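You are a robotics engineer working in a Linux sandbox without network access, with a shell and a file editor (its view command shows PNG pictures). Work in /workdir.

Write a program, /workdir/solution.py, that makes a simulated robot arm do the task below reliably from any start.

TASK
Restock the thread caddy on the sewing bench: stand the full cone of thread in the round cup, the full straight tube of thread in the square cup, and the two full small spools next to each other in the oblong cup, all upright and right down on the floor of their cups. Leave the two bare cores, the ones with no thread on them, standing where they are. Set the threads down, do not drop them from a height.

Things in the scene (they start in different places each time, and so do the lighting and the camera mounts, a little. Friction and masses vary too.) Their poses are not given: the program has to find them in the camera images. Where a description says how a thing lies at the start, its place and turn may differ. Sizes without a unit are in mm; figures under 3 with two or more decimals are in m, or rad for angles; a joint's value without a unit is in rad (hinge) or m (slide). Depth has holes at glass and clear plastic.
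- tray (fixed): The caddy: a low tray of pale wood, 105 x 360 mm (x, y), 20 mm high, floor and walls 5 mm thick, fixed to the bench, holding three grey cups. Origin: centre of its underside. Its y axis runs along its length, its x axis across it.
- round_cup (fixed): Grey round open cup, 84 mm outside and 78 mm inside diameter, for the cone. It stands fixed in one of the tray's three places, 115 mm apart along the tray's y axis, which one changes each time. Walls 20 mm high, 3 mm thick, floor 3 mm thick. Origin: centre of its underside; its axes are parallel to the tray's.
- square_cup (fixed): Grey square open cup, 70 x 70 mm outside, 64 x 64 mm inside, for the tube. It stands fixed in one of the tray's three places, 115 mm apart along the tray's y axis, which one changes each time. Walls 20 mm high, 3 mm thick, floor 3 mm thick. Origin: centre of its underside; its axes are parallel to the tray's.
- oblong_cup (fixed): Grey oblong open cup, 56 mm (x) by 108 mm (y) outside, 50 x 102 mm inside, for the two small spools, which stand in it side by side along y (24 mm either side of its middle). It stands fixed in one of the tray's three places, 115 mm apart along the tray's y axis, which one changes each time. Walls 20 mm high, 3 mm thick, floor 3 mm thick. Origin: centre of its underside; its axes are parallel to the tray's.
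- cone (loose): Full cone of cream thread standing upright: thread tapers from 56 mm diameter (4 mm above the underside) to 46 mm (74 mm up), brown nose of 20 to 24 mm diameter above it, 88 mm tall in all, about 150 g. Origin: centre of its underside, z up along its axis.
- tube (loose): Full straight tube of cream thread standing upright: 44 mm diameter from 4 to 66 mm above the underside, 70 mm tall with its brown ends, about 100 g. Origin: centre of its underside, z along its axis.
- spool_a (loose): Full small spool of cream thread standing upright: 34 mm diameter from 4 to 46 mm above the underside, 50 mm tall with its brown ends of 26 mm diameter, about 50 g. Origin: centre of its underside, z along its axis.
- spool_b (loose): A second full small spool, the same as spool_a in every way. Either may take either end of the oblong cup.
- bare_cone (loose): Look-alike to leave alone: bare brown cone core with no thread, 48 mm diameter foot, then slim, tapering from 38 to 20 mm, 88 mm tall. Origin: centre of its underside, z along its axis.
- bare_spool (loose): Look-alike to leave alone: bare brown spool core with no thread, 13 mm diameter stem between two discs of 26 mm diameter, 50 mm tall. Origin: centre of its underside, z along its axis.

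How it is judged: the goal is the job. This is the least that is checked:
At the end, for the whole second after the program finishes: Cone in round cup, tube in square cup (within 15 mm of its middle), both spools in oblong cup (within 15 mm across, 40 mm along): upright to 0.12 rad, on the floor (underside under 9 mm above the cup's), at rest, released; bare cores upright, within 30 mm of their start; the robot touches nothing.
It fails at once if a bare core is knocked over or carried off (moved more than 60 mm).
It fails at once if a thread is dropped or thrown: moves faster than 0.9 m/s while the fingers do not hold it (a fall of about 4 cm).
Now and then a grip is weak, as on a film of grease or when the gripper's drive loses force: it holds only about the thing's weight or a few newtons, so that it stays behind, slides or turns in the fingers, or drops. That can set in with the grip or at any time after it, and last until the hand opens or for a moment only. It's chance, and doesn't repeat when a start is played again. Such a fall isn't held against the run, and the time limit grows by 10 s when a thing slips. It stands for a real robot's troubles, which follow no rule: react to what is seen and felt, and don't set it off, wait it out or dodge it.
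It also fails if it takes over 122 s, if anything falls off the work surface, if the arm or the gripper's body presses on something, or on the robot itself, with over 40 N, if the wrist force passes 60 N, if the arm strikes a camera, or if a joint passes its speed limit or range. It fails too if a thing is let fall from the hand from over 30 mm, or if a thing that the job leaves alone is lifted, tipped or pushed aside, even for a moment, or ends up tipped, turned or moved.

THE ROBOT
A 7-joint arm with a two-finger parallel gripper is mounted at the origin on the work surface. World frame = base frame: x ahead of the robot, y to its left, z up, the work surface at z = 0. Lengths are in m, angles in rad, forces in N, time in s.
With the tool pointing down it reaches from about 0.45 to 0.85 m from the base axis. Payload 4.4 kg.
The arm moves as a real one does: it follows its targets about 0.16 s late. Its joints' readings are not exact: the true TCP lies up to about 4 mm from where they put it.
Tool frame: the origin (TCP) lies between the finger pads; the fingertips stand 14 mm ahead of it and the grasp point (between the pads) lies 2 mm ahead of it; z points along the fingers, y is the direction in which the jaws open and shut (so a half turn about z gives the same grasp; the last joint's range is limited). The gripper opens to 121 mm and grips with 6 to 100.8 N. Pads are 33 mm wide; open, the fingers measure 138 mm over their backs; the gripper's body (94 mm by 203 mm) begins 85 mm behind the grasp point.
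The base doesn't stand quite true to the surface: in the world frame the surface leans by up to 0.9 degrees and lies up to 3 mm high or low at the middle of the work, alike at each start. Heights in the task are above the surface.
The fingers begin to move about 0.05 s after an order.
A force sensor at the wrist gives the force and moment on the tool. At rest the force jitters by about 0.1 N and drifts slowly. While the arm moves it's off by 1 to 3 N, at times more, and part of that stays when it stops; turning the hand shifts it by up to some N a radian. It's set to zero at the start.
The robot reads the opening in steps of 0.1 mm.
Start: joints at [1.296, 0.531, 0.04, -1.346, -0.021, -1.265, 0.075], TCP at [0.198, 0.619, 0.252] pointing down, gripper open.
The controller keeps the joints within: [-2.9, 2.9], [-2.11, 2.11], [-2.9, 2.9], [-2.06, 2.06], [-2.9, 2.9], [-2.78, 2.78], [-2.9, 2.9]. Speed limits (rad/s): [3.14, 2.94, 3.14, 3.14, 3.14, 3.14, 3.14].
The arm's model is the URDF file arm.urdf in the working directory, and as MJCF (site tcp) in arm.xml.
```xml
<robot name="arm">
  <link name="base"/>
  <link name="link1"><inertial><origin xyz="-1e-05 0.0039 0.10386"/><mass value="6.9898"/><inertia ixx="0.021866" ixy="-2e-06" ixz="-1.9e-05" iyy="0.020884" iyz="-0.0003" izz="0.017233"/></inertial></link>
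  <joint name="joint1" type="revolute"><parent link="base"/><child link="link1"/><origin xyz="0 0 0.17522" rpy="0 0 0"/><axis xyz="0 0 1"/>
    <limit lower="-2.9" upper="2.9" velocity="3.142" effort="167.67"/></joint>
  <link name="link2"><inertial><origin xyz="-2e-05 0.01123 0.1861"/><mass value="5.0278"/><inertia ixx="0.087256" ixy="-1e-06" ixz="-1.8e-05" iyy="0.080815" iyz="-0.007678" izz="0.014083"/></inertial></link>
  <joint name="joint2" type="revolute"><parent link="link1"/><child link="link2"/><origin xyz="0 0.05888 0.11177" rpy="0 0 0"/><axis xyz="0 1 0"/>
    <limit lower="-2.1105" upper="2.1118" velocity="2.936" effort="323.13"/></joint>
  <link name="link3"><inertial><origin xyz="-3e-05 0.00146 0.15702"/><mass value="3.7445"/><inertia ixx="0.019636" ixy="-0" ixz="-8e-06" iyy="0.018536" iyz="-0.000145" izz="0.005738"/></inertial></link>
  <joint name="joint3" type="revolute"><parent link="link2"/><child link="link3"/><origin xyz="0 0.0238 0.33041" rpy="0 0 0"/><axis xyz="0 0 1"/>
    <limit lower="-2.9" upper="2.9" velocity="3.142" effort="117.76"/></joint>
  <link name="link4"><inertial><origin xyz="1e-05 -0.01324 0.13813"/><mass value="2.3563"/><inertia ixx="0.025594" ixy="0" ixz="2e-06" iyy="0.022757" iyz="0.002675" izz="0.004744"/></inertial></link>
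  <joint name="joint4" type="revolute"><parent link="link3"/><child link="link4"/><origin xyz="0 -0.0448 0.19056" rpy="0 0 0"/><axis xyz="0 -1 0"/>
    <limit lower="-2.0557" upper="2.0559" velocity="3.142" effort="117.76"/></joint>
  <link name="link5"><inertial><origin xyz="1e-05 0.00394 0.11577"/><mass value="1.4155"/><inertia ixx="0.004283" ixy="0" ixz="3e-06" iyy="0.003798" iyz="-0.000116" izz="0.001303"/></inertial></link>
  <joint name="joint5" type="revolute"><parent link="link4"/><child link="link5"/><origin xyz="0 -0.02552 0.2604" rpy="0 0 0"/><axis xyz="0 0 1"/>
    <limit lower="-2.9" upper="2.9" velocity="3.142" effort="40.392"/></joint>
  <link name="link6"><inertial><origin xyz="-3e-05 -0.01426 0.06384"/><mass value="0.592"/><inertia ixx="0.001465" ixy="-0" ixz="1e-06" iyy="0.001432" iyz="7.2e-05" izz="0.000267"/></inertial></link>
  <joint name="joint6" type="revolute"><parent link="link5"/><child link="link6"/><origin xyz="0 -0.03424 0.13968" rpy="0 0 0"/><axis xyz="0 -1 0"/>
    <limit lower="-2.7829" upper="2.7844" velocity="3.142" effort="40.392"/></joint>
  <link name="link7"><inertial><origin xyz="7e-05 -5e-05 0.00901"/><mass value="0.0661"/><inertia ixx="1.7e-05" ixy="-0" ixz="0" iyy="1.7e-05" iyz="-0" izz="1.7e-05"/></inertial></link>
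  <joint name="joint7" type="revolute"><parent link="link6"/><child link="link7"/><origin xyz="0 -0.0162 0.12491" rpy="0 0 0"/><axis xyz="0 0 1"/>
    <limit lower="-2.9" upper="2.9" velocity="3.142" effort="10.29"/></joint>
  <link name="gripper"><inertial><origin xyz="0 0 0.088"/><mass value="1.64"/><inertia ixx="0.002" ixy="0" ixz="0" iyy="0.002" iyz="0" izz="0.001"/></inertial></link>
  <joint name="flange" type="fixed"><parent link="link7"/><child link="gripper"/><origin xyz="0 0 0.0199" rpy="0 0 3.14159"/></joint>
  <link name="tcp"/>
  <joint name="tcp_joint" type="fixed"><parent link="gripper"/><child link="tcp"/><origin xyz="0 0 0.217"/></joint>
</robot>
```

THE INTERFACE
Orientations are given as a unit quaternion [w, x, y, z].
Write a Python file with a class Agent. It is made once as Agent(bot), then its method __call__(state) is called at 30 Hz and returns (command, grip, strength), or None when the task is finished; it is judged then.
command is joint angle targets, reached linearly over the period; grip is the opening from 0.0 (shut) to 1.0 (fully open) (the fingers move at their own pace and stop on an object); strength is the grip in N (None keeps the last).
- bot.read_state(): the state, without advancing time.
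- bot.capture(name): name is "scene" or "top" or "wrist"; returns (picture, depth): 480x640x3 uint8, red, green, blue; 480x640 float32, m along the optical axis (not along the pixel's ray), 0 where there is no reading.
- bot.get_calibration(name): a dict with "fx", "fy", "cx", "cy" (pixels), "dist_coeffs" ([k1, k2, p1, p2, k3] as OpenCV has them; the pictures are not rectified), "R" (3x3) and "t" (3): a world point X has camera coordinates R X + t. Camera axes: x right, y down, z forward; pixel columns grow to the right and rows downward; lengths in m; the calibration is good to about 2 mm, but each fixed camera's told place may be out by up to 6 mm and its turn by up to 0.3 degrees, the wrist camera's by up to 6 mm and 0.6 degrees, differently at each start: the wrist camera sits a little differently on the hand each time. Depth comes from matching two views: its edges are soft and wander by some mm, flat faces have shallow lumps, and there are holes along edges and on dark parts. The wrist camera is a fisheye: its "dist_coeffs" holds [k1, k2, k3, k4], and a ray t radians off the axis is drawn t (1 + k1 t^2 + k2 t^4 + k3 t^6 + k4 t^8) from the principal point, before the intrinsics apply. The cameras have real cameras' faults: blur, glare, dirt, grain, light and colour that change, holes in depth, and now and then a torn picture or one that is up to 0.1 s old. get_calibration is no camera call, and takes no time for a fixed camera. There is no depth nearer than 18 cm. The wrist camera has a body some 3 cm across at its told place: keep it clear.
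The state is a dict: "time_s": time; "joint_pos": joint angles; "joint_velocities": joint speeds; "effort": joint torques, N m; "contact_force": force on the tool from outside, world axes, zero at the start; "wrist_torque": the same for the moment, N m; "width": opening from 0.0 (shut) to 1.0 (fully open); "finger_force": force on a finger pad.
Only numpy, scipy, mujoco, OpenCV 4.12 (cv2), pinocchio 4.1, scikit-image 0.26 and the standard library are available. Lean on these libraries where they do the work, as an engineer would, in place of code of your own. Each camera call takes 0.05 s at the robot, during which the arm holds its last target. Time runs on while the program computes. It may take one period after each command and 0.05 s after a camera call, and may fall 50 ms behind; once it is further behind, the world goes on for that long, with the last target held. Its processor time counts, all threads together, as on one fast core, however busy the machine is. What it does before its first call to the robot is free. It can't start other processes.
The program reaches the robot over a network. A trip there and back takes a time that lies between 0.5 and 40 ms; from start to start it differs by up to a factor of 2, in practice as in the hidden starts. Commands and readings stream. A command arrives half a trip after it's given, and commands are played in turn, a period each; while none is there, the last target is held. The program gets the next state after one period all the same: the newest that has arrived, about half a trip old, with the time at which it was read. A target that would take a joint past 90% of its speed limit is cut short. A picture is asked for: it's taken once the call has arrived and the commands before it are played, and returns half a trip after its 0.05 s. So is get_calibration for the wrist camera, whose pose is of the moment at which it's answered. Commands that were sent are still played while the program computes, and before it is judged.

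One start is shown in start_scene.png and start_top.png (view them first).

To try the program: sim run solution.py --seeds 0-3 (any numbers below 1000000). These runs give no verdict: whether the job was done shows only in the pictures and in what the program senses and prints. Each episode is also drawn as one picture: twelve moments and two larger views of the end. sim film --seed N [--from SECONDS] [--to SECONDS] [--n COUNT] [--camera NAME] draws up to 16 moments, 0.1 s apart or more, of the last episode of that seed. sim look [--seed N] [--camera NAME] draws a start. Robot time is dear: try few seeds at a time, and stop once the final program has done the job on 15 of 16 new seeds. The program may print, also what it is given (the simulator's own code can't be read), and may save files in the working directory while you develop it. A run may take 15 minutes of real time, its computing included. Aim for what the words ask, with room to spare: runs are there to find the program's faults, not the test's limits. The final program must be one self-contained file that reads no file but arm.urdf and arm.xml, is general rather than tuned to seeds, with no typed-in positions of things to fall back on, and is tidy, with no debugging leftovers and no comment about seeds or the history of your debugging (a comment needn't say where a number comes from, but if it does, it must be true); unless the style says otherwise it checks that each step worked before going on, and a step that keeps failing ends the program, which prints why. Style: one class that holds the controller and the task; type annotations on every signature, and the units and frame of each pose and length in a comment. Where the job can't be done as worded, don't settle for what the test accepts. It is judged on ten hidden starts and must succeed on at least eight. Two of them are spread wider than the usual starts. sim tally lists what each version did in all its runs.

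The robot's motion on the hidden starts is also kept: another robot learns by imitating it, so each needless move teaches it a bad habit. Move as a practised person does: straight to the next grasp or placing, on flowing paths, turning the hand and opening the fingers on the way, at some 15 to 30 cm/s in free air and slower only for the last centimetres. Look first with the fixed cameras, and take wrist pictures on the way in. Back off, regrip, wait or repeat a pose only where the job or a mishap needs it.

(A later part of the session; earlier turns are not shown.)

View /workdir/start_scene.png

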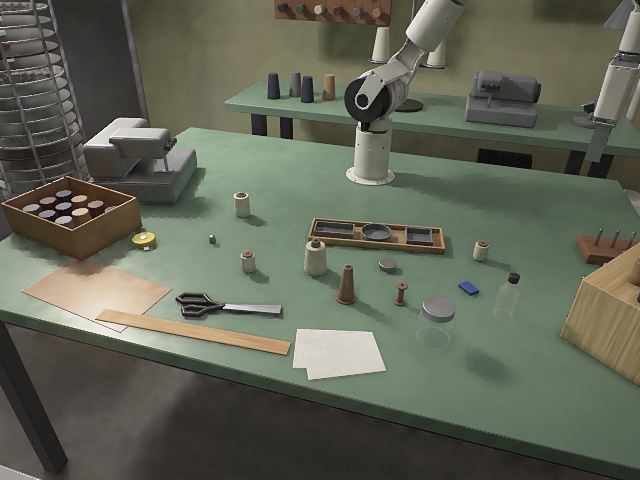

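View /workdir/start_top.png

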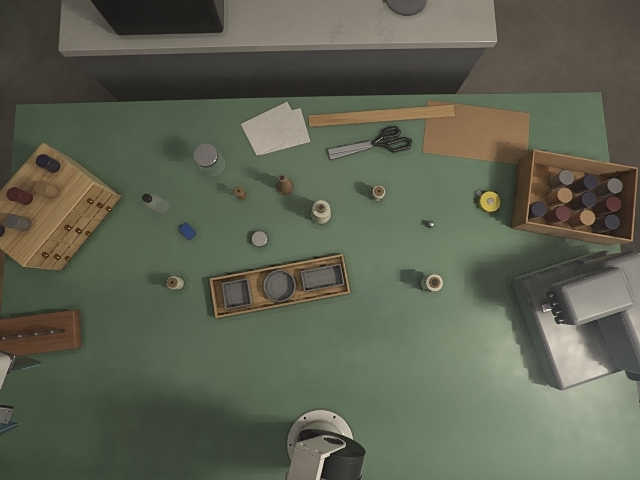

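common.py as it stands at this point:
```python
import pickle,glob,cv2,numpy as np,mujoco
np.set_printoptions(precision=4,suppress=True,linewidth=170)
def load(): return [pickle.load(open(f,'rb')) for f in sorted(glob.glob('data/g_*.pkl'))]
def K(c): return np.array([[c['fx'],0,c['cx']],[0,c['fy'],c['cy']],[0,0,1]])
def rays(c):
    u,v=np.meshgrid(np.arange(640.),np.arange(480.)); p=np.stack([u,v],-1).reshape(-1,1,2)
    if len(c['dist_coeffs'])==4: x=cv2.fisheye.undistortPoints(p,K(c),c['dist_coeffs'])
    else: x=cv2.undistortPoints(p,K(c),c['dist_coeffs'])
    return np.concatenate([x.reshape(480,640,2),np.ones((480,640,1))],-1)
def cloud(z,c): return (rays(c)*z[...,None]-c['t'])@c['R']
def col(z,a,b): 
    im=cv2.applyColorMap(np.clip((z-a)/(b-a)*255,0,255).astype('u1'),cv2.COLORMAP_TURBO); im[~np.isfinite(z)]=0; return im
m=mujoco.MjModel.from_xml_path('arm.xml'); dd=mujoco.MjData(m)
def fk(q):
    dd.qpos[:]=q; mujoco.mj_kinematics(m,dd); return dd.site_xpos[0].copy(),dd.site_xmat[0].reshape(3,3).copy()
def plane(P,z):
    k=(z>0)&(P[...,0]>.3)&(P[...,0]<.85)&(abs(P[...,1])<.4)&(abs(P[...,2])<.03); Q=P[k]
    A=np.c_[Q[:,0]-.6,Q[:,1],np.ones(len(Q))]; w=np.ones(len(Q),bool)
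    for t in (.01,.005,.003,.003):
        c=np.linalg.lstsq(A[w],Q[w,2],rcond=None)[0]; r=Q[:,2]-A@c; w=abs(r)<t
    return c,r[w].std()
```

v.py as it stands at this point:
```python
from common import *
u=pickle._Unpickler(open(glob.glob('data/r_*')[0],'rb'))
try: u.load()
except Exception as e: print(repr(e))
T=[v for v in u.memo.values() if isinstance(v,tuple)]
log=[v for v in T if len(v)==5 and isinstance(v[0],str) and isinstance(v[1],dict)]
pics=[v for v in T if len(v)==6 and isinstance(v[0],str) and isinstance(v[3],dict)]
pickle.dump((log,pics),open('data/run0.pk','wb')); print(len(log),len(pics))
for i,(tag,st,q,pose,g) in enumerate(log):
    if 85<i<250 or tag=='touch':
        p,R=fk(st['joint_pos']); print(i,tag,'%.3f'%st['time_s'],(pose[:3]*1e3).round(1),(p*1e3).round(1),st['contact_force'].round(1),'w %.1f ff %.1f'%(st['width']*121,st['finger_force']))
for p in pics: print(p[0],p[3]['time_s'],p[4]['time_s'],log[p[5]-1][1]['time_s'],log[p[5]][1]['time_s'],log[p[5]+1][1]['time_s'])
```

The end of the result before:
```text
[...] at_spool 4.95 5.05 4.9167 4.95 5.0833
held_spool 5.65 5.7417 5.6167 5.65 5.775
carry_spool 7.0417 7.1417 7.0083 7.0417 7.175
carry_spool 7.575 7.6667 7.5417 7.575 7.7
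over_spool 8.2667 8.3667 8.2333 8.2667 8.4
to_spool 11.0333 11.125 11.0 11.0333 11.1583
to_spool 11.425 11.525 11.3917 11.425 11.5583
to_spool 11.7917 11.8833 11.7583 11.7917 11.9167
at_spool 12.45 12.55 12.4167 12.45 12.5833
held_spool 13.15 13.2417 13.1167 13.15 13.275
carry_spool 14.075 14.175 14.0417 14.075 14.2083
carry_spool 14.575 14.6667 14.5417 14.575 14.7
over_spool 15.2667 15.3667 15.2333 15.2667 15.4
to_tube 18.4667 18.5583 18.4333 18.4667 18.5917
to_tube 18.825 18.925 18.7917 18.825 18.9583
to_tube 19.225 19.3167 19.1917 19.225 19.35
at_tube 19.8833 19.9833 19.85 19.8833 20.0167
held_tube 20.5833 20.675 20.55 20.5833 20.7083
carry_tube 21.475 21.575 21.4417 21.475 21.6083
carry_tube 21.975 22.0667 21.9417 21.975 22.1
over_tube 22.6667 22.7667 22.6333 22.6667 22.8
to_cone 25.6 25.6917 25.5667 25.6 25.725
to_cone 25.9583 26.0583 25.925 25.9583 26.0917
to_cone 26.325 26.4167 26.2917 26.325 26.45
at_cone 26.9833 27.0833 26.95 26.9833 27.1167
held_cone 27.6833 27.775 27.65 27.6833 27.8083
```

```bash
cd /workdir; cat > v.py <<'E'
from common import *
log,pics=pickle.load(open('data/run0.pk','rb')); wc=load()[0]['wrist_cal']
Rc=np.array([0.0005,-0.9786,-0.2057,1.,0.0007,-0.0007,0.0009,-0.2057,0.9786]).reshape(3,3); tc=np.array([.0684,.0103,-.197]); r=rays(wc); ims=[]
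for i in (1,2,4,5,7,8,18,23,26,29):
    tag,im,z,a,b,n=pics[i]; p,R=fk(b['joint_pos']); P=((r*z[...,None])@Rc.T+tc)@R.T+p; h=P[...,2].copy(); h[z==0]=np.nan
    ims.append(np.hstack([im[:345,100:560,::-1],col(h[:345,100:560],-.005,.12)]))
cv2.imwrite('a.png',np.vstack([np.hstack(ims[2*i:2*i+2]) for i in range(5)]))
E
python v.py 2>/dev/null
```

View /workdir/a.png

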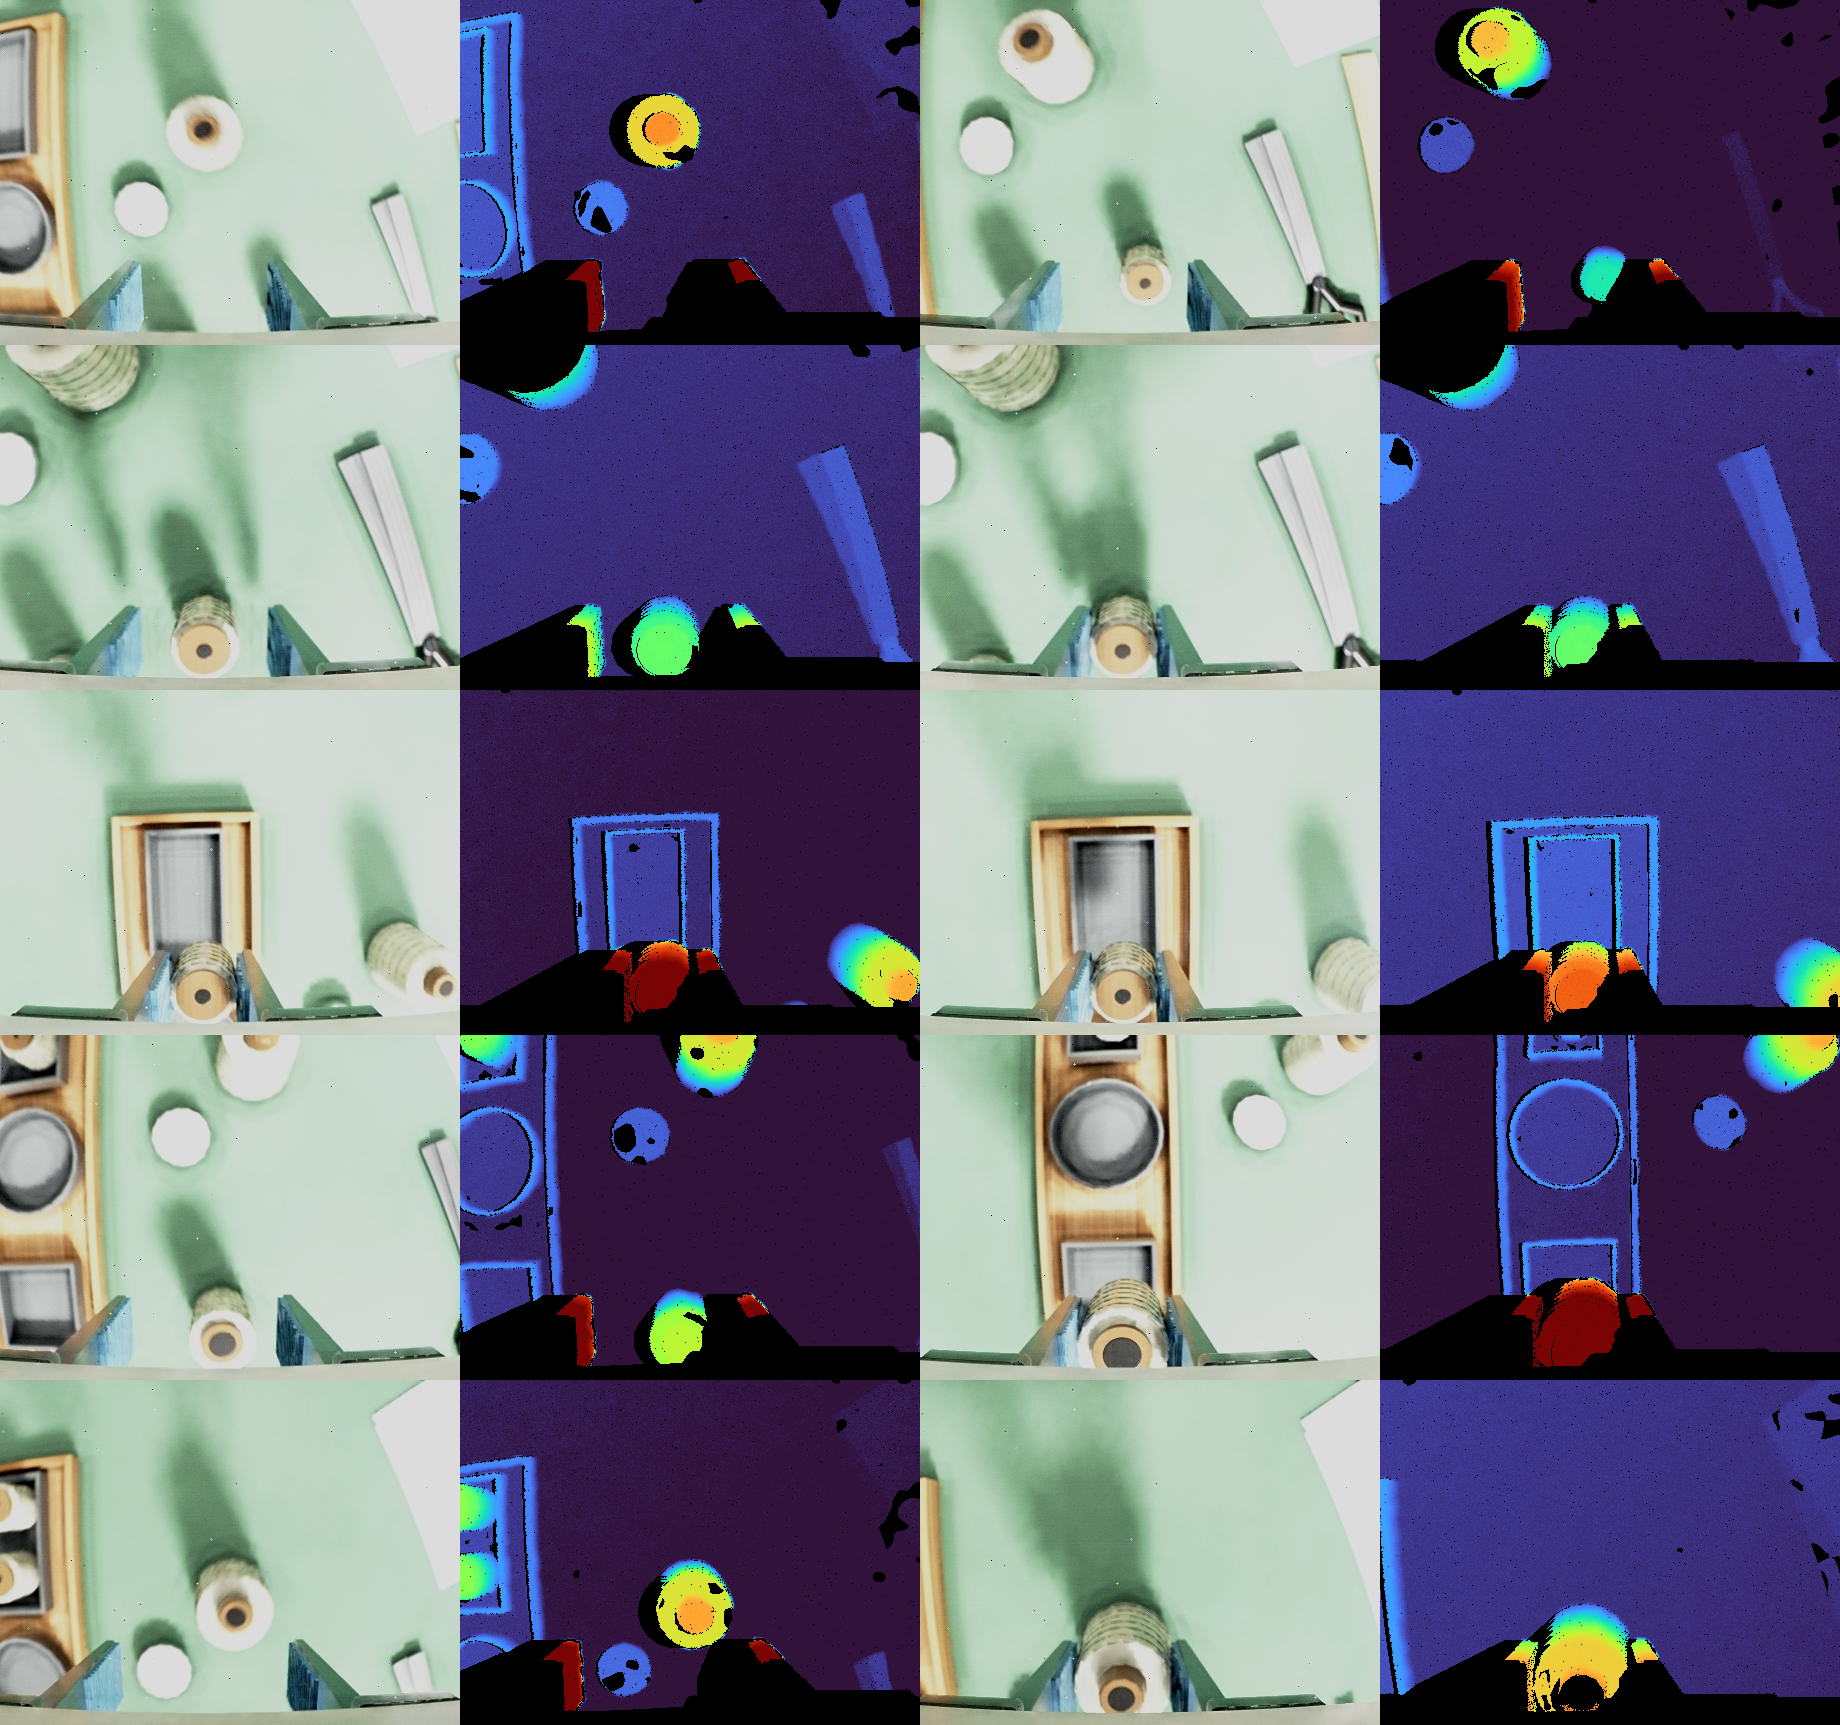

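```bash
cd /workdir; cat > v.py <<'E'
from common import *
log,pics=pickle.load(open('data/run0.pk','rb')); D=load(); wc=D[0]['wrist_cal']
p,R=fk(D[0]['state']['joint_pos']); tc=R.T@(-wc['R'].T@wc['t']-p); Rc=R.T@wc['R'].T; r=rays(wc)
for tag,im,z,a,b,n in pics[1:]:
    out=[]
    for dt in (-.1,-.05,0,.03):
        q=b['joint_pos']+b['joint_velocities']*dt; p,R=fk(q); P=(((r*z[...,None])@Rc.T+tc)@R.T+p)[::3,::3][z[::3,::3]>0]
        P=P[np.hypot(*(P[:,:2]-p[:2]).T)<.2]; A=np.c_[P[:,:2]-p[:2],np.ones(len(P))]; c=np.array([0,0,np.median(P[:,2])])
        for t in (.006,.003,.002): w=abs(P[:,2]-A@c)<t; c=np.linalg.lstsq(A[w],P[w,2],rcond=None)[0]
        out.append(c[2]*1e3-(.004*(p[0]-.6)+.005*p[1])*1e3)
    v=(fk(b['joint_pos']+b['joint_velocities']*.01)[0]-fk(b['joint_pos'])[0])*1e5
    print('%-12s'%tag,'%.3f'%(b['time_s']-a['time_s']),v.round(0),np.round(out,1),c[:2],(P[w,2]-A[w]@c).std().round(4))
ims=[]
def proj(X):
    Xc=(X-tc)@Rc; return cv2.fisheye.distortPoints((Xc[:,:2]/Xc[:,2:]).reshape(-1,1,2),K(wc),wc['dist_coeffs']).reshape(-1,2)
for d in D:
    im=np.mean([x[0] for x in d['wrist']],0)[...,::-1]; im=(255*(im/255)**.5).astype('u1'); im=cv2.resize(im,None,fx=4,fy=4,interpolation=cv2.INTER_CUBIC)
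    for s in(-1,1):
        u=proj(np.array([[-.0165,s*.0605,.014],[.0165,s*.0605,.014],[.0165,s*.069,.014],[.0165,s*.069,-.05]])); cv2.polylines(im,[((u+.5)*4-.5).astype('i4')],False,(0,0,255),1)
    ims.append(np.hstack([im[235*4:335*4,120*4:215*4],im[235*4:335*4,395*4:490*4]]))
cv2.imwrite('a.png',np.vstack([np.hstack(ims[2*i:2*i+2]) for i in range(5)]))
E
python v.py
```

View /workdir/a.png

```text
to_spool     0.092 [ 135. -221.  -51.] [ 2.7  0.4 -2.1 -3.6] [-0.0053  0.0072] 0.0007
to_spool     0.100 [  39.  -90. -187.] [  7.4  -1.8 -11.2 -16.8] [-0.0083  0.008 ] 0.0007
to_spool     0.092 [  -9.    3. -110.] [ 4.9 -0.6 -6.1 -9.4] [-0.0069  0.0088] 0.0007
at_spool     0.100 [ 0. -1. -1.] [-0.4 -0.4 -0.5 -0.5] [-0.005   0.0086] 0.0007
held_spool   0.092 [-1. -0. -1.] [-0.3 -0.4 -0.4 -0.5] [-0.0054  0.0086] 0.0007
carry_spool  0.100 [-168.  193.   -4.] [0.5 0.4 0.2 0.1] [-0.0064  0.0072] 0.0007
carry_spool  0.092 [ -41.   42. -113.] [ 6.1  0.4 -5.3 -8.6] [-0.007  0.005] 0.0007
over_spool   0.100 [1. 0. 0.] [0.4 0.4 0.4 0.4] [-0.0059  0.0053] 0.0007
to_spool     0.092 [101. 242. -11.] [ 1.   0.4 -0.2 -0.5] [-0.0064  0.0067] 0.0007
to_spool     0.100 [  24.  100. -177.] [  7.3  -1.5 -10.3 -15.7] [-0.0096  0.0074] 0.0007
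to_spool     0.092 [  -9.    1. -108.] [ 4.9 -0.5 -5.9 -9.1] [-0.009   0.0071] 0.0007
at_spool     0.100 [ 1. -0. -1.] [-0.2 -0.3 -0.3 -0.3] [-0.0073  0.0078] 0.0007
held_spool   0.092 [-0. -0. -0.] [-0.3 -0.3 -0.3 -0.3] [-0.0076  0.0077] 0.0007
carry_spool  0.100 [-111. -225.   22.] [-0.3  1.   2.2  2.9] [-0.0078  0.0058] 0.0007
carry_spool  0.092 [ -32.  -60. -109.] [ 5.9  0.4 -5.1 -8.4] [-0.0068  0.0057] 0.0007
over_spool   0.100 [ 1. -1. -0.] [0.4 0.3 0.3 0.3] [-0.0058  0.0064] 0.0007
to_tube      0.092 [  74. -253.   -7.] [0.9 0.6 0.3 0.2] [-0.0055  0.0068] 0.0007
to_tube      0.100 [  35. -158. -137.] [  6.6  -0.1  -6.9 -11. ] [-0.0064  0.0069] 0.0007
to_tube      0.092 [  -8.    2. -108.] [ 5.2 -0.2 -5.7 -8.9] [-0.0075  0.0079] 0.0007
at_tube      0.100 [-0. -1. -1.] [0.2 0.1 0.1 0. ] [-0.0052  0.0079] 0.0007
held_tube    0.092 [-1. -1. -0.] [0.1 0.1 0.1 0.1] [-0.0053  0.0081] 0.0007
carry_tube   0.100 [-244.   63.   29.] [0.6 1.8 3.2 4.1] [-0.0091  0.0073] 0.0007
carry_tube   0.092 [ -58.   18. -111.] [ 6.3  0.6 -5.1 -8.4] [-0.0075  0.0043] 0.0007
over_tube    0.100 [-1. -0. -1.] [0.7 0.7 0.6 0.6] [-0.0062  0.0044] 0.0007
to_cone      0.092 [211. 157.  -5.] [ 0.9  0.5  0.1 -0.1] [-0.0059  0.0066] 0.0007
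to_cone      0.100 [ 127.  117. -107.] [ 5.2 -0.1 -5.5 -8.8] [-0.0071  0.0091] 0.0007
to_cone      0.092 [  -5.    4. -111.] [ 5.1 -0.5 -6.1 -9.4] [-0.0067  0.0083] 0.0008
at_cone      0.100 [2. 2. 0.] [-0.3 -0.3 -0.3 -0.3] [-0.0047  0.0083] 0.0007
held_cone    0.092 [-0.  1. -1.] [-0.2 -0.2 -0.3 -0.3] [-0.0049  0.0088] 0.0007
```

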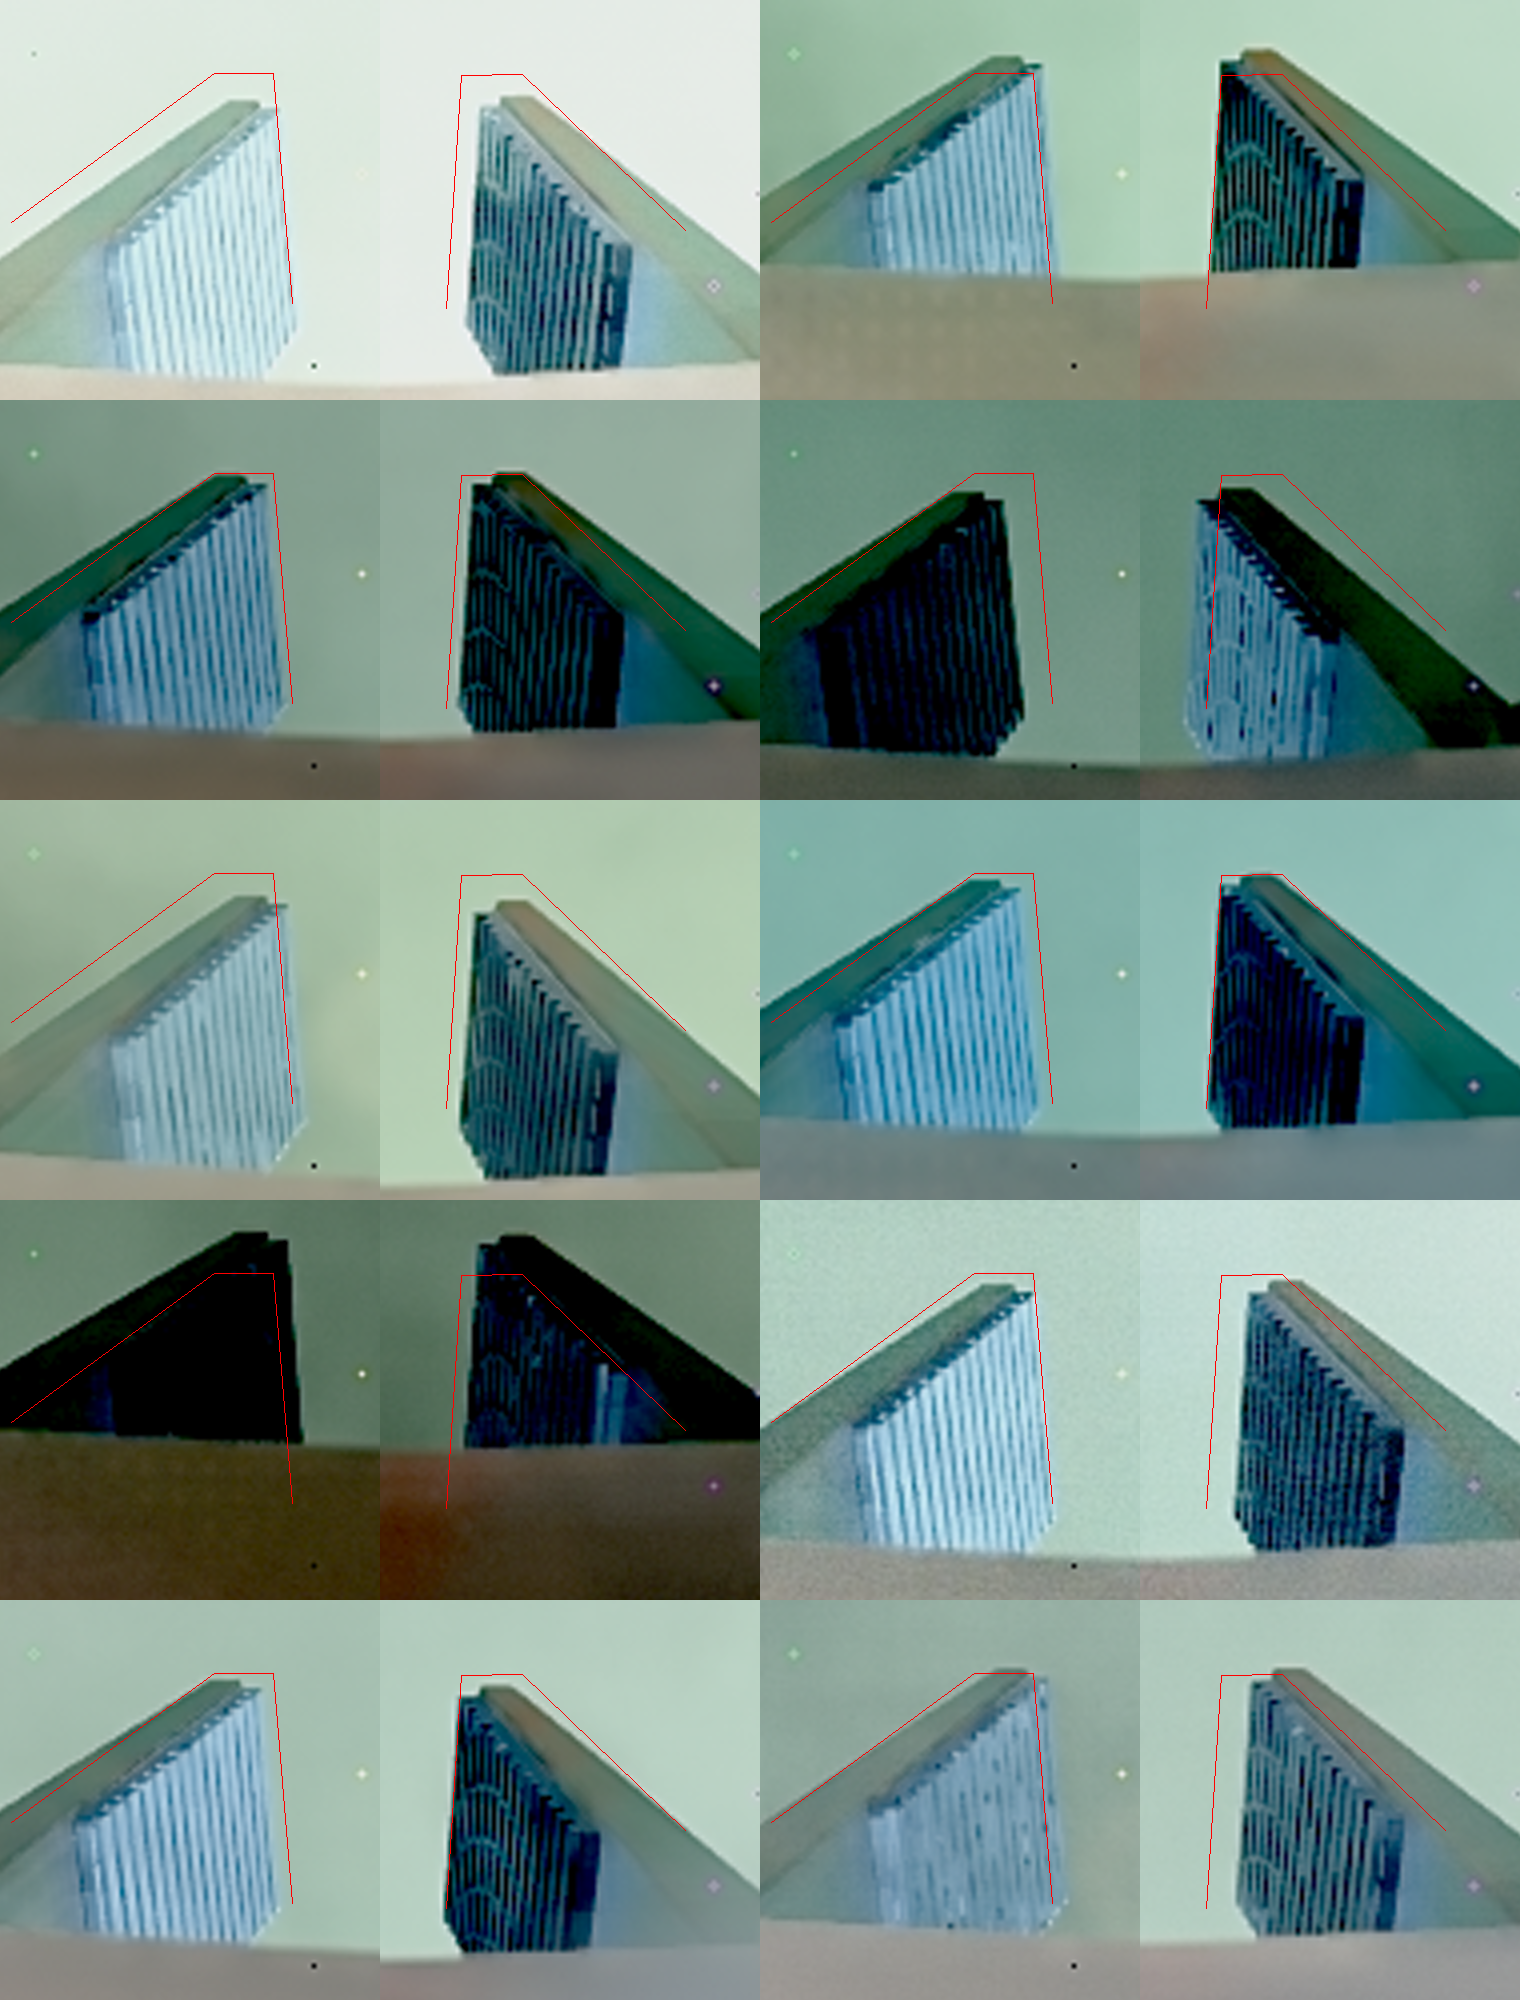

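```bash
cd /workdir; rm data/r_*; cat > solution.py <<'E'
"""Restock the thread caddy: cone to the round cup, tube to the square cup, spools to the oblong cup.

The top camera maps the bench. Wrist depth, taken on the way in, lines the hand up with each thread
and each cup and shows how the thread sits in the fingers. Threads are set down by touch.

Units are m, rad, s and N. Frames:
  base   the robot's base frame, as its joint readings give it.
  bench  x and y as the top camera sees them, z the height above the work surface.
  tool   origin at the TCP, z along the fingers, y the way the jaws move.
  tray   origin under the tray's middle, y along its length.
A pose is [x, y, z, yaw, lean, swivel]: the TCP's place (m, bench frame), the heading of the tool's
x axis (rad), the hand's lean from upright towards that heading (rad) and the angle wanted of joint 3
(rad), which swings the elbow out. A thread's foot is the middle of its underside (m) and its axis is
the unit vector from there to its top.
"""
from collections.abc import Callable, Generator
from itertools import permutations
from types import SimpleNamespace
from typing import Any

import cv2
import mujoco
import numpy as np
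from scipy import ndimage
from scipy.optimize import least_squares, linear_sum_assignment
from scipy.spatial.transform import Rotation

Array = np.ndarray
Command = tuple[Array, float, float]  # joint targets (rad), opening (0 to 1), grip (N)
Steps = Generator[Command, None, None]
Record = SimpleNamespace

PERIOD = 1 / 30  # s
EXPOSURE_AGE = 0.05  # s from a picture to the state read after it
UP = np.array([0.0, 0.0, 1.0])

# Arm and hand; lengths in m, tool frame.
JOINT_LIMITS = np.array([2.85, 2.05, 2.85, 2.035, 2.85, 2.0, 2.85])  # rad, either way
SHOULDER = np.array([0.0, 0.0, 0.287])  # m, base frame
WRIST_LENGTH = 0.362  # joint 6 to the TCP
FULL_OPENING = 0.121
TIP_AHEAD = 0.014
PAD_HALF_WIDTH = 0.0165
FINGER_THICKNESS = 0.0085
JAW_ROOM = 0.032  # opening beyond a thread's diameter
CARRY_GRIP = 16.0  # N
LIGHT_GRIP = 7.0  # N; lets the thread slide in the pads as it meets the floor

# Motion.
CRUISE_SPEED = 0.28  # m/s
ACCELERATION = 0.9  # m/s^2
JOINT_SPEED = 1.5  # rad/s
TURN_RADIUS = 0.16  # m of path that one rad of hand turn counts for
CLEARANCE = 0.012  # m kept from obstacles in free air
TOUCH_FORCE = 4.0  # N
BUMP_FORCE = 25.0  # N
MAX_LEAN = 0.87  # rad
MAX_FAILURES = 5  # for each thread

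# Threads. outline: (radius, height) corners from foot to top, m. hold: TCP height above the foot
# when gripped standing, m. width: opening on it there, m.
THREADS = {
    "cone": Record(hold=0.058, width=0.050, radius=0.028, height=0.088, outline=np.array(
        [[0, 0], [24, 0], [24, 4], [28, 4], [23, 74], [12, 74], [10, 88], [0, 88]]) / 1000),
    "tube": Record(hold=0.048, width=0.044, radius=0.022, height=0.070, outline=np.array(
        [[0, 0], [15, 0], [15, 4], [22, 4], [22, 66], [15, 66], [15, 70], [0, 70]]) / 1000),
    "spool": Record(hold=0.038, width=0.034, radius=0.017, height=0.050, outline=np.array(
        [[0, 0], [13, 0], [13, 4], [17, 4], [17, 46], [13, 46], [13, 50], [0, 50]]) / 1000),
}
# How the loose things look from above: height (m), width of the upper part (m), and how much
# brighter the brightest tenth is than the median (a ring of thread around a brown end).
LOOKS = [("cone", 0.086, 0.044, 1.3), ("tube", 0.071, 0.042, 1.5),
         ("spool", 0.051, 0.031, 1.65), ("spool", 0.051, 0.031, 1.65),
         ("bare cone", 0.087, 0.025, 1.5), ("bare spool", 0.051, 0.022, 1.05)]
LOOK_SPREAD = np.array([0.003, 0.003, 0.3])

# Caddy; m, tray frame. Rims are the half sizes of the walls' middle lines, named by what they take.
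TRAY_RIM = np.array([0.050, 0.1775])
CUP_RIMS = {"cone": np.array([0.0405]), "tube": np.array([0.0335, 0.0335]),
            "spool": np.array([0.0265, 0.0525])}
CUP_PLACES = (-0.115, 0.0, 0.115)
SPOOL_PLACES = (-0.024, 0.024)
TRAY_HEIGHT = 0.020
CUP_HEIGHT = 0.025
CUP_FLOOR = 0.008

# Height map of the bench; m, bench frame.
CELL = 0.003
MAP_CORNER = np.array([0.0, -0.81])
MAP_SHAPE = (350, 540)


class Agent:
    """The controller and the task. Steps are generators that yield one command a period, and
    raise RuntimeError when their check fails."""

    def __init__(self, bot: Any) -> None:
        self.model = mujoco.MjModel.from_xml_path("arm.xml")
        self.data = mujoco.MjData(self.model)
        self.bot = bot
        self.state = bot.read_state()
        self.joints = np.array(self.state["joint_pos"])  # last targets, rad
        tcp, turn = self._forward(self.joints)
        self.pose = np.r_[tcp, np.arctan2(turn[1, 0], turn[0, 0]), 0.0, self.joints[2]]  # last target
        self.opening = FULL_OPENING  # m, as ordered
        self.strength = CARRY_GRIP  # N, as ordered
        self.slope = np.zeros(2)  # of the work surface along the base's x and y
        self.shift = np.zeros(3)  # m, from bench to base frame near the hand
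        self.registered = False  # whether the wrist camera has measured that shift yet
        self.nudge = np.zeros(3)  # m, bench frame: change to the goal of the move under way
        self.eased = np.zeros((2, 3))  # m: shift plus nudge after each of two smoothing stages
        self.cameras: dict[str, Record] = {}
        self.clutter = np.zeros(MAP_SHAPE, np.float32)  # heights of what stays put, m
        self.bystanders = np.zeros((0, 2))  # m, bench frame: cores and others that could be tipped
        self.tray = np.zeros(3)  # x, y (m) and turn (rad), bench frame
        self.cups: dict[str, float] = {}  # m along the tray's y
        self.threads: list[Record] = []
        self.held: Record | None = None  # thread, foot and axis (tool frame), opening on it (m)
        self.work_yaw = self.pose[3]  # rad: jaws across the tray
        self.work_swivel = 0.0  # rad: enough to reach every cup
        self.steps = self._job()

    def __call__(self, state: dict[str, Any]) -> Command | None:
        self.state = state
        return next(self.steps, None)

    # ------------------------------------------------------------------ the task

    def _job(self) -> Steps:
        try:
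            self._survey()
            self._calibrate_wrist()
            self._choose_posture()
            self._choose_order()
            while not all(thread.placed for thread in self.threads):
                for thread in self.threads:
                    yield from self._restock(thread)
                yield from self._withdraw()
                self._check_caddy()
            print("Done: the caddy is restocked.")
        except RuntimeError as reason:
            print(f"Giving up: {reason}.")

    def _restock(self, thread: Record) -> Steps:
        """Bring one thread to its cup, finding it again and standing it up if need be."""
        while not thread.placed:
            thread.tries += 1
            if thread.tries > 2 * MAX_FAILURES or thread.failures >= MAX_FAILURES:
                raise RuntimeError(f"the {thread.kind} could not be brought to its cup")
            try:
                if thread.lost:
                    yield from self._find(thread)
                if not thread.placed:
                    yield from self._pick(thread)
                    yield from self._deliver(thread)
            except RuntimeError as reason:
                print(f"{self.state['time_s']:.1f} s, {thread.kind}: {reason}.")
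                if self.held:
                    raise RuntimeError(f"the {thread.kind} could not be set down") from reason
                thread.failures += 1
                thread.lost = True

    def _pick(self, thread: Record) -> Steps:
        shape = THREADS[thread.kind]
        standing = self._tilt(thread.axis) < 0.2
        opening = shape.width + JAW_ROOM
        grasps = self._standing_grasps(thread) if standing else self._fallen_grasps(thread)
        path = self._plan(grasps, opening, shape.height - shape.hold + TIP_AHEAD, thread)
        if path is None:
            raise RuntimeError("there is no clear way to grip it")

        def line_up(view: Record) -> bool:
            return self._line_up_on_thread(view, thread)

        self.opening = opening
        looks = [0.03] if self.registered else [0.075, 0.025]
        yield from self._follow(path, 0.04, looks if standing else [], line_up)
        yield from self._arrive(0.008)
        yield from self._close()
        width = self._width()
        if abs(width - shape.width) > 0.007 or self.state["finger_force"] < 0.5 * CARRY_GRIP:
            force = self.state["finger_force"]
            yield from self._open(opening)
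            raise RuntimeError(f"bad grip, {width * 1000:.0f} mm wide at {force:.0f} N")
        turn = self._turn(self.pose)
        self.held = Record(thread=thread, foot=(thread.foot - self.pose[:3]) @ turn,
                           axis=thread.axis @ turn, width=width)

    def _deliver(self, thread: Record) -> Steps:
        """Set the held thread down, planning afresh whenever it has moved in the fingers."""
        for _ in range(3):
            try:
                yield from self._set_down(thread)
                break
            except RuntimeError as reason:
                yield from self._arrive(0.002)
                if self._width() < 0.012:
                    thread.foot, self.held = self.pose[:3] * [1, 1, 0], None
                    raise RuntimeError("it slipped out of the fingers") from reason
                print(f"{self.state['time_s']:.1f} s, {thread.kind}: {reason}.")
                self.strength, self.held.width = CARRY_GRIP, self._width()
                if self._see_held(self._look()) and self._rests(thread):
                    break
        else:
            yield from self._feel_down(self.pose[2] - TIP_AHEAD - PAD_HALF_WIDTH, self._force())
        self._track_held(self.pose[:3], self._turn(self.pose))
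        self.held = None
        yield from self._open(THREADS[thread.kind].width + JAW_ROOM)
        if not any(self._see_thread(self._look(), thread) and self._rests(thread) for _ in range(3)):
            raise RuntimeError("it did not stay as it was put")
        thread.placed = self._in_cup(thread)

    def _set_down(self, thread: Record) -> Steps:
        """Carry the held thread to its cup, or to a free spot if this grip won't do for the cup,
        and lower it until it touches."""
        shape = THREADS[thread.kind]
        spot = self._free_places(thread)[0]
        path = None
        if abs(self._held_tilt()) < 0.45 and self._width() > shape.width - 0.008:
            path = self._plan(self._settings(spot, 0.0), self._width(), 0.027, thread)
        in_cup = path is not None
        if not in_cup:
            path = self._plan(self._bench_settings(thread), self._width(), 0.012, thread)
        if path is None:
            raise RuntimeError("there is nowhere to set it down")
        goal, tilt = path.poses[-1], self._held_tilt()
        foot = goal[:3] + self._turn(goal) @ self.held.foot

        def line_up(view: Record) -> bool:
            if not self._see_held(view) or (in_cup and not self._line_up_on_cup(view, spot)):
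                return False
            if abs(self._held_tilt() - tilt) > 0.12:
                raise RuntimeError("it has turned in the fingers")
            self.nudge = foot - goal[:3] - self._turn(goal) @ self.held.foot
            return True

        yield from self._follow(path, 0.016, [0.04 if in_cup else 0.025], line_up)
        yield from self._feel_down(0.006, path.free_force)
        if abs(self._tcp()[2] - path.poses[-1, 2] - path.nudge[2]) > 0.003:
            raise RuntimeError("it touched down at the wrong height")

    def _find(self, thread: Record) -> Steps:
        """Locate a thread that is no longer where it was thought to be."""
        self.opening = max(self.opening, THREADS[thread.kind].width + JAW_ROOM)
        yield from self._pause(0.25)
        if (yield from self._watch(thread)):
            return
        self._spot_from_above(thread)
        yield from self._hover(thread.foot)
        if (yield from self._watch(thread)):
            return
        if not self._spot_from_above(thread):
            yield from self._stand_aside()
            if not self._spot_from_above(thread):
                raise RuntimeError("no camera shows it")
        yield from self._hover(thread.foot)
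        if not (yield from self._watch(thread)):
            raise RuntimeError("the wrist camera does not show it")

    def _watch(self, thread: Record) -> Generator[Command, None, bool]:
        """Search the wrist view for a lost thread and wait until it is still. False if not seen."""
        last = None
        for _ in range(12):
            view = self._look()
            if not ((last is not None and self._see_thread(view, thread)) or self._search(view, thread)):
                return False
            middle = thread.foot + thread.axis * THREADS[thread.kind].height / 2
            if last is not None and np.linalg.norm(middle - last) < 0.0015:
                thread.lost, thread.placed = False, self._in_cup(thread)
                return True
            last = middle
            yield from self._pause(0.1)
        return False

    def _hover(self, spot: Array) -> Steps:
        """Bring the wrist camera over a spot (m, bench frame)."""
        poses = []
        for yaw in self._yaws():
            tcp = np.r_[spot[:2] - 0.05 * self._heading(yaw), 0.15]
            poses.append((abs(yaw - self.pose[3]), self._make_pose(tcp, yaw, 0.0)))
        yield from self._go(poses)

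    def _stand_aside(self) -> Steps:
        """Swing the arm out of the top camera's view of the place the hand is over."""
        bearing = np.arctan2(self.pose[1], self.pose[0])
        swing = -0.7 if bearing > 0 else 0.7
        tcp = np.r_[0.52 * self._heading(bearing + swing), 0.2]
        yield from self._go([(abs(yaw - self.pose[3] - swing), self._make_pose(tcp, yaw, 0.0))
                             for yaw in self._yaws()])

    def _withdraw(self) -> Steps:
        """Lift the open hand clear of the caddy."""
        pose = self.pose.copy()
        pose[2] = max(pose[2], 0.15)
        yield from self._go([(0.0, pose)])

    def _go(self, goals: list[tuple[float, Array]]) -> Steps:
        """Move the empty hand to the cheapest of some (cost, pose) goals in free air."""
        path = self._plan(goals, self.opening, 0.0, None)
        if path is None:
            raise RuntimeError("the hand has no clear way to go")
        yield from self._follow(path, 0.1, [], None)
        yield from self._arrive(0.002)

    def _check_caddy(self) -> None:
        """Mark as lost any thread whose top neither fixed camera shows at its height."""
        points = np.vstack([self._fixed_view(name).points.reshape(-1, 3) for name in ("top", "scene")])
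        points = points[(points[:, 2] > CUP_HEIGHT) & (points[:, 2] < 0.115)]
        for thread in self.threads:
            near = points[np.linalg.norm(points[:, :2] - thread.foot[:2], axis=1) < 0.022]
            if np.sum(near[:, 2] > CUP_FLOOR + THREADS[thread.kind].height - 0.009) < 6:
                print(f"The {thread.kind} does not show in its cup: taking a closer look.")
                thread.placed, thread.lost = False, True

    # ------------------------------------------------------------------ choosing what to do

    def _choose_posture(self) -> None:
        """Pick one elbow swivel and one hand yaw that serve for all three cups."""
        spots = [spot + 0.04 * UP for kind in THREADS for spot in self._places(kind)]
        self.work_swivel = min(self._make_pose(spot, 0.0, 0.0)[5] for spot in spots)
        yaws = self.tray[2] + np.pi / 2 + np.pi * np.arange(-2, 2)
        for yaw in yaws[np.argsort(abs(yaws - self.pose[3]))]:
            if all(self._reaches(self._make_pose(spot, yaw, 0.0)) for spot in spots):
                self.work_yaw = yaw
                return

    def _choose_order(self) -> None:
        """Order the threads, and share out the two spool places, for the least travel."""
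        best = np.inf
        for order in permutations(self.threads):
            for spool_places in permutations(self._places("spool")):
                spare = iter(spool_places)
                spots = [next(spare) if t.kind == "spool" else self._places(t.kind)[0] for t in order]
                stops = [self.pose[:3]] + [p for t, spot in zip(order, spots) for p in (t.foot, spot)]
                travel = np.linalg.norm(np.diff(stops, axis=0), axis=1).sum()
                if travel < best:
                    best, choice = travel, list(zip(order, spots))
        self.threads = [thread for thread, _ in choice]
        for thread, spot in choice:
            thread.spot = spot

    def _places(self, kind: str) -> list[Array]:
        """Where the foot of this kind of thread belongs (m, bench frame)."""
        along = self._heading(self.tray[2] + np.pi / 2)
        return [np.r_[self.tray[:2] + along * (self.cups[kind] + offset), CUP_FLOOR]
                for offset in (SPOOL_PLACES if kind == "spool" else (0.0,))]

    def _free_places(self, thread: Record) -> list[Array]:
        """The thread's places (m, bench frame) that no other has taken, the planned one first."""
        taken = [other.foot for other in self.threads if other.placed and other is not thread]
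        free = [spot for spot in self._places(thread.kind)
                if all(np.linalg.norm(spot - foot) > 0.02 for foot in taken)]
        return [free[i] for i in np.argsort([np.linalg.norm(spot - thread.spot) for spot in free])]

    def _in_cup(self, thread: Record) -> bool:
        slack = 0.009 if thread.kind == "spool" else 0.012
        return self._tilt(thread.axis) < 0.1 and abs(thread.foot[2] - CUP_FLOOR) < 0.004 and any(
            np.linalg.norm((spot - thread.foot)[:2]) < slack for spot in self._free_places(thread))

    def _rests(self, thread: Record) -> bool:
        """Whether the thread stands or lies on the bench, or stands on the floor of a cup."""
        tilt = self._tilt(thread.axis)
        lowest = self._thread_points(thread.kind, thread.foot, thread.axis)[:, 2].min()
        if tilt < 0.2:
            in_tray = (abs(self._to_tray(thread.foot[None], self.tray)) < TRAY_RIM).all()
            return lowest < CUP_FLOOR * in_tray + 0.003
        return abs(tilt - np.pi / 2) < 0.2 and lowest < 0.003

    def _standing_grasps(self, thread: Record) -> list[tuple[float, Array]]:
        """(cost, pose) choices for gripping a standing thread from above."""
        tcp = thread.foot + thread.axis * THREADS[thread.kind].hold
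        return [(self._yaw_cost(yaw), self._make_pose(tcp, yaw, 0.0)) for yaw in self._yaws()]

    def _fallen_grasps(self, thread: Record) -> list[tuple[float, Array]]:
        """(cost, pose) choices for gripping a fallen thread. The cheap ones lean the hand over its
        top end, so that leaning the other way stands it up; the dear ones only serve to move it."""
        tilt = self._tilt(thread.axis)
        bearing = np.arctan2(thread.axis[1], thread.axis[0])
        middle = thread.foot + thread.axis * (THREADS[thread.kind].height / 2 + 0.004)
        grasps = []
        for lean in np.linspace(-0.28, 0.84, 9):
            rest = abs(tilt - lean)
            cost = max(rest, abs(lean)) + (6.0 + 2 * abs(lean) if rest > MAX_LEAN else 0.0)
            reach = TIP_AHEAD * np.cos(lean) + PAD_HALF_WIDTH * abs(np.sin(lean))
            for depth in (0.010, 0.005, -0.003):  # of the fingertips below the thread's axis
                tcp = middle + UP * (reach - depth)
                for half_turns in range(-3, 4):
                    yaw = bearing + np.pi * half_turns
                    pose = self._make_pose(tcp, yaw, -lean if half_turns % 2 else lean)
                    grasps.append((cost + 0.3 * abs(yaw - self.pose[3]) - 150 * depth, pose))
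        return grasps

    def _settings(self, spot: Array, tilt: float) -> list[tuple[float, Array]]:
        """(cost, pose) choices that rest the held thread on a spot (m, bench frame), tilted by so
        much (rad) towards the hand's heading."""
        thread = self.held.thread
        lean = tilt - self._held_tilt()
        lean = lean if abs(lean) > 0.1 else 0.0
        points = self._thread_points(thread.kind, self.held.foot, self.held.axis)
        choices = []
        for yaw in self._yaws():
            turn = self._turn(np.r_[spot, yaw, lean])
            tcp = spot - turn @ self.held.foot
            if tilt:
                tcp[2] = spot[2] - (points @ turn[2]).min()
            choices.append((self._yaw_cost(yaw), self._make_pose(tcp, yaw, lean)))
        return choices

    def _bench_settings(self, thread: Record) -> list[tuple[float, Array]]:
        """(cost, pose) choices that stand the held thread on a free spot nearby or, if the hand
        can't lean that far, lay it there with its top end pointing where the hand can get at it."""
        room = ndimage.distance_transform_edt(self._obstacles(thread, 0.0) < 0.006) * CELL
        spots = np.argwhere(room[::12, ::12] > 0.055) * 12 * CELL + MAP_CORNER
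        spots = spots[abs(np.linalg.norm(spots, axis=1) - 0.58) < 0.12]
        costs = (8 * np.linalg.norm(spots - self.pose[:2], axis=1)
                 - 12 * np.minimum(self._lookup(room, spots), 0.11))
        held_tilt = self._held_tilt()
        tilt = np.copysign(np.pi / 2, held_tilt) if abs(held_tilt) > MAX_LEAN + 0.1 else 0.0
        choices = []
        for i in np.argsort(costs)[:12]:
            for cost, pose in self._settings(np.r_[spots[i], 0.0], tilt):
                lean = tilt or pose[4]
                outward = np.sign(lean) * self._heading(pose[3]) @ spots[i] / np.linalg.norm(spots[i])
                if abs(lean) < 0.45 or -0.1 < outward < 0.8:
                    choices.append((0.5 * cost + costs[i], pose))
        return choices

    def _yaws(self) -> Array:
        """Hand yaws worth trying, rad."""
        return self.work_yaw + np.radians(np.arange(-270, 271, 15))

    def _yaw_cost(self, yaw: float) -> float:
        return 0.7 * abs(yaw - self.work_yaw) + 0.3 * abs(yaw - self.pose[3])

    def _make_pose(self, tcp: Array, yaw: float, lean: float) -> Array:
        """A pose at this TCP (m, bench frame), with the elbow swung out as far as it takes: the
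        elbow alone can't fold enough to bring the wrist within 0.5 m of the shoulder."""
        wrist = tcp + WRIST_LENGTH * np.r_[np.sin(lean) * self._heading(yaw), np.cos(lean)]
        swivel = np.interp(np.linalg.norm(wrist - SHOULDER),
                           [0.40, 0.415, 0.43, 0.455, 0.485, 0.52], [-1.45, -1.15, -0.9, -0.6, -0.3, 0.0])
        return np.r_[tcp, yaw, lean, min(swivel, self.work_swivel)]

    # ------------------------------------------------------------------ planning a move

    def _plan(self, goals: list[tuple[float, Array]], opening: float, descent: float,
              thread: Record | None) -> Record | None:
        """A path to the best of some (cost, pose) goals, where the fingers will be this far open (m).
        It ends with a straight descent (m) and may end close around the given thread."""
        if not goals:
            return None
        poses = np.array([pose for _, pose in goals])
        costs = np.array([cost for cost, _ in goals])
        hand = self._hand_points([opening, opening + JAW_ROOM] if self.held else [opening])
        for margin, penalty in ((0.015, 0.6), (0.009, 1.2), (0.003, np.inf)):
            lowest = self._lowest(poses, hand, self._obstacles(thread, margin))
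            costs = costs + np.where(poses[:, 2] < lowest + 0.003, penalty, 0.0)
        obstacles = self._obstacles(thread if self.held else None, CLEARANCE)
        for i in np.argsort(costs)[:np.isfinite(costs).sum()]:
            if self._reaches(poses[i]):
                for route in self._routes(poses[i], opening, descent, obstacles):
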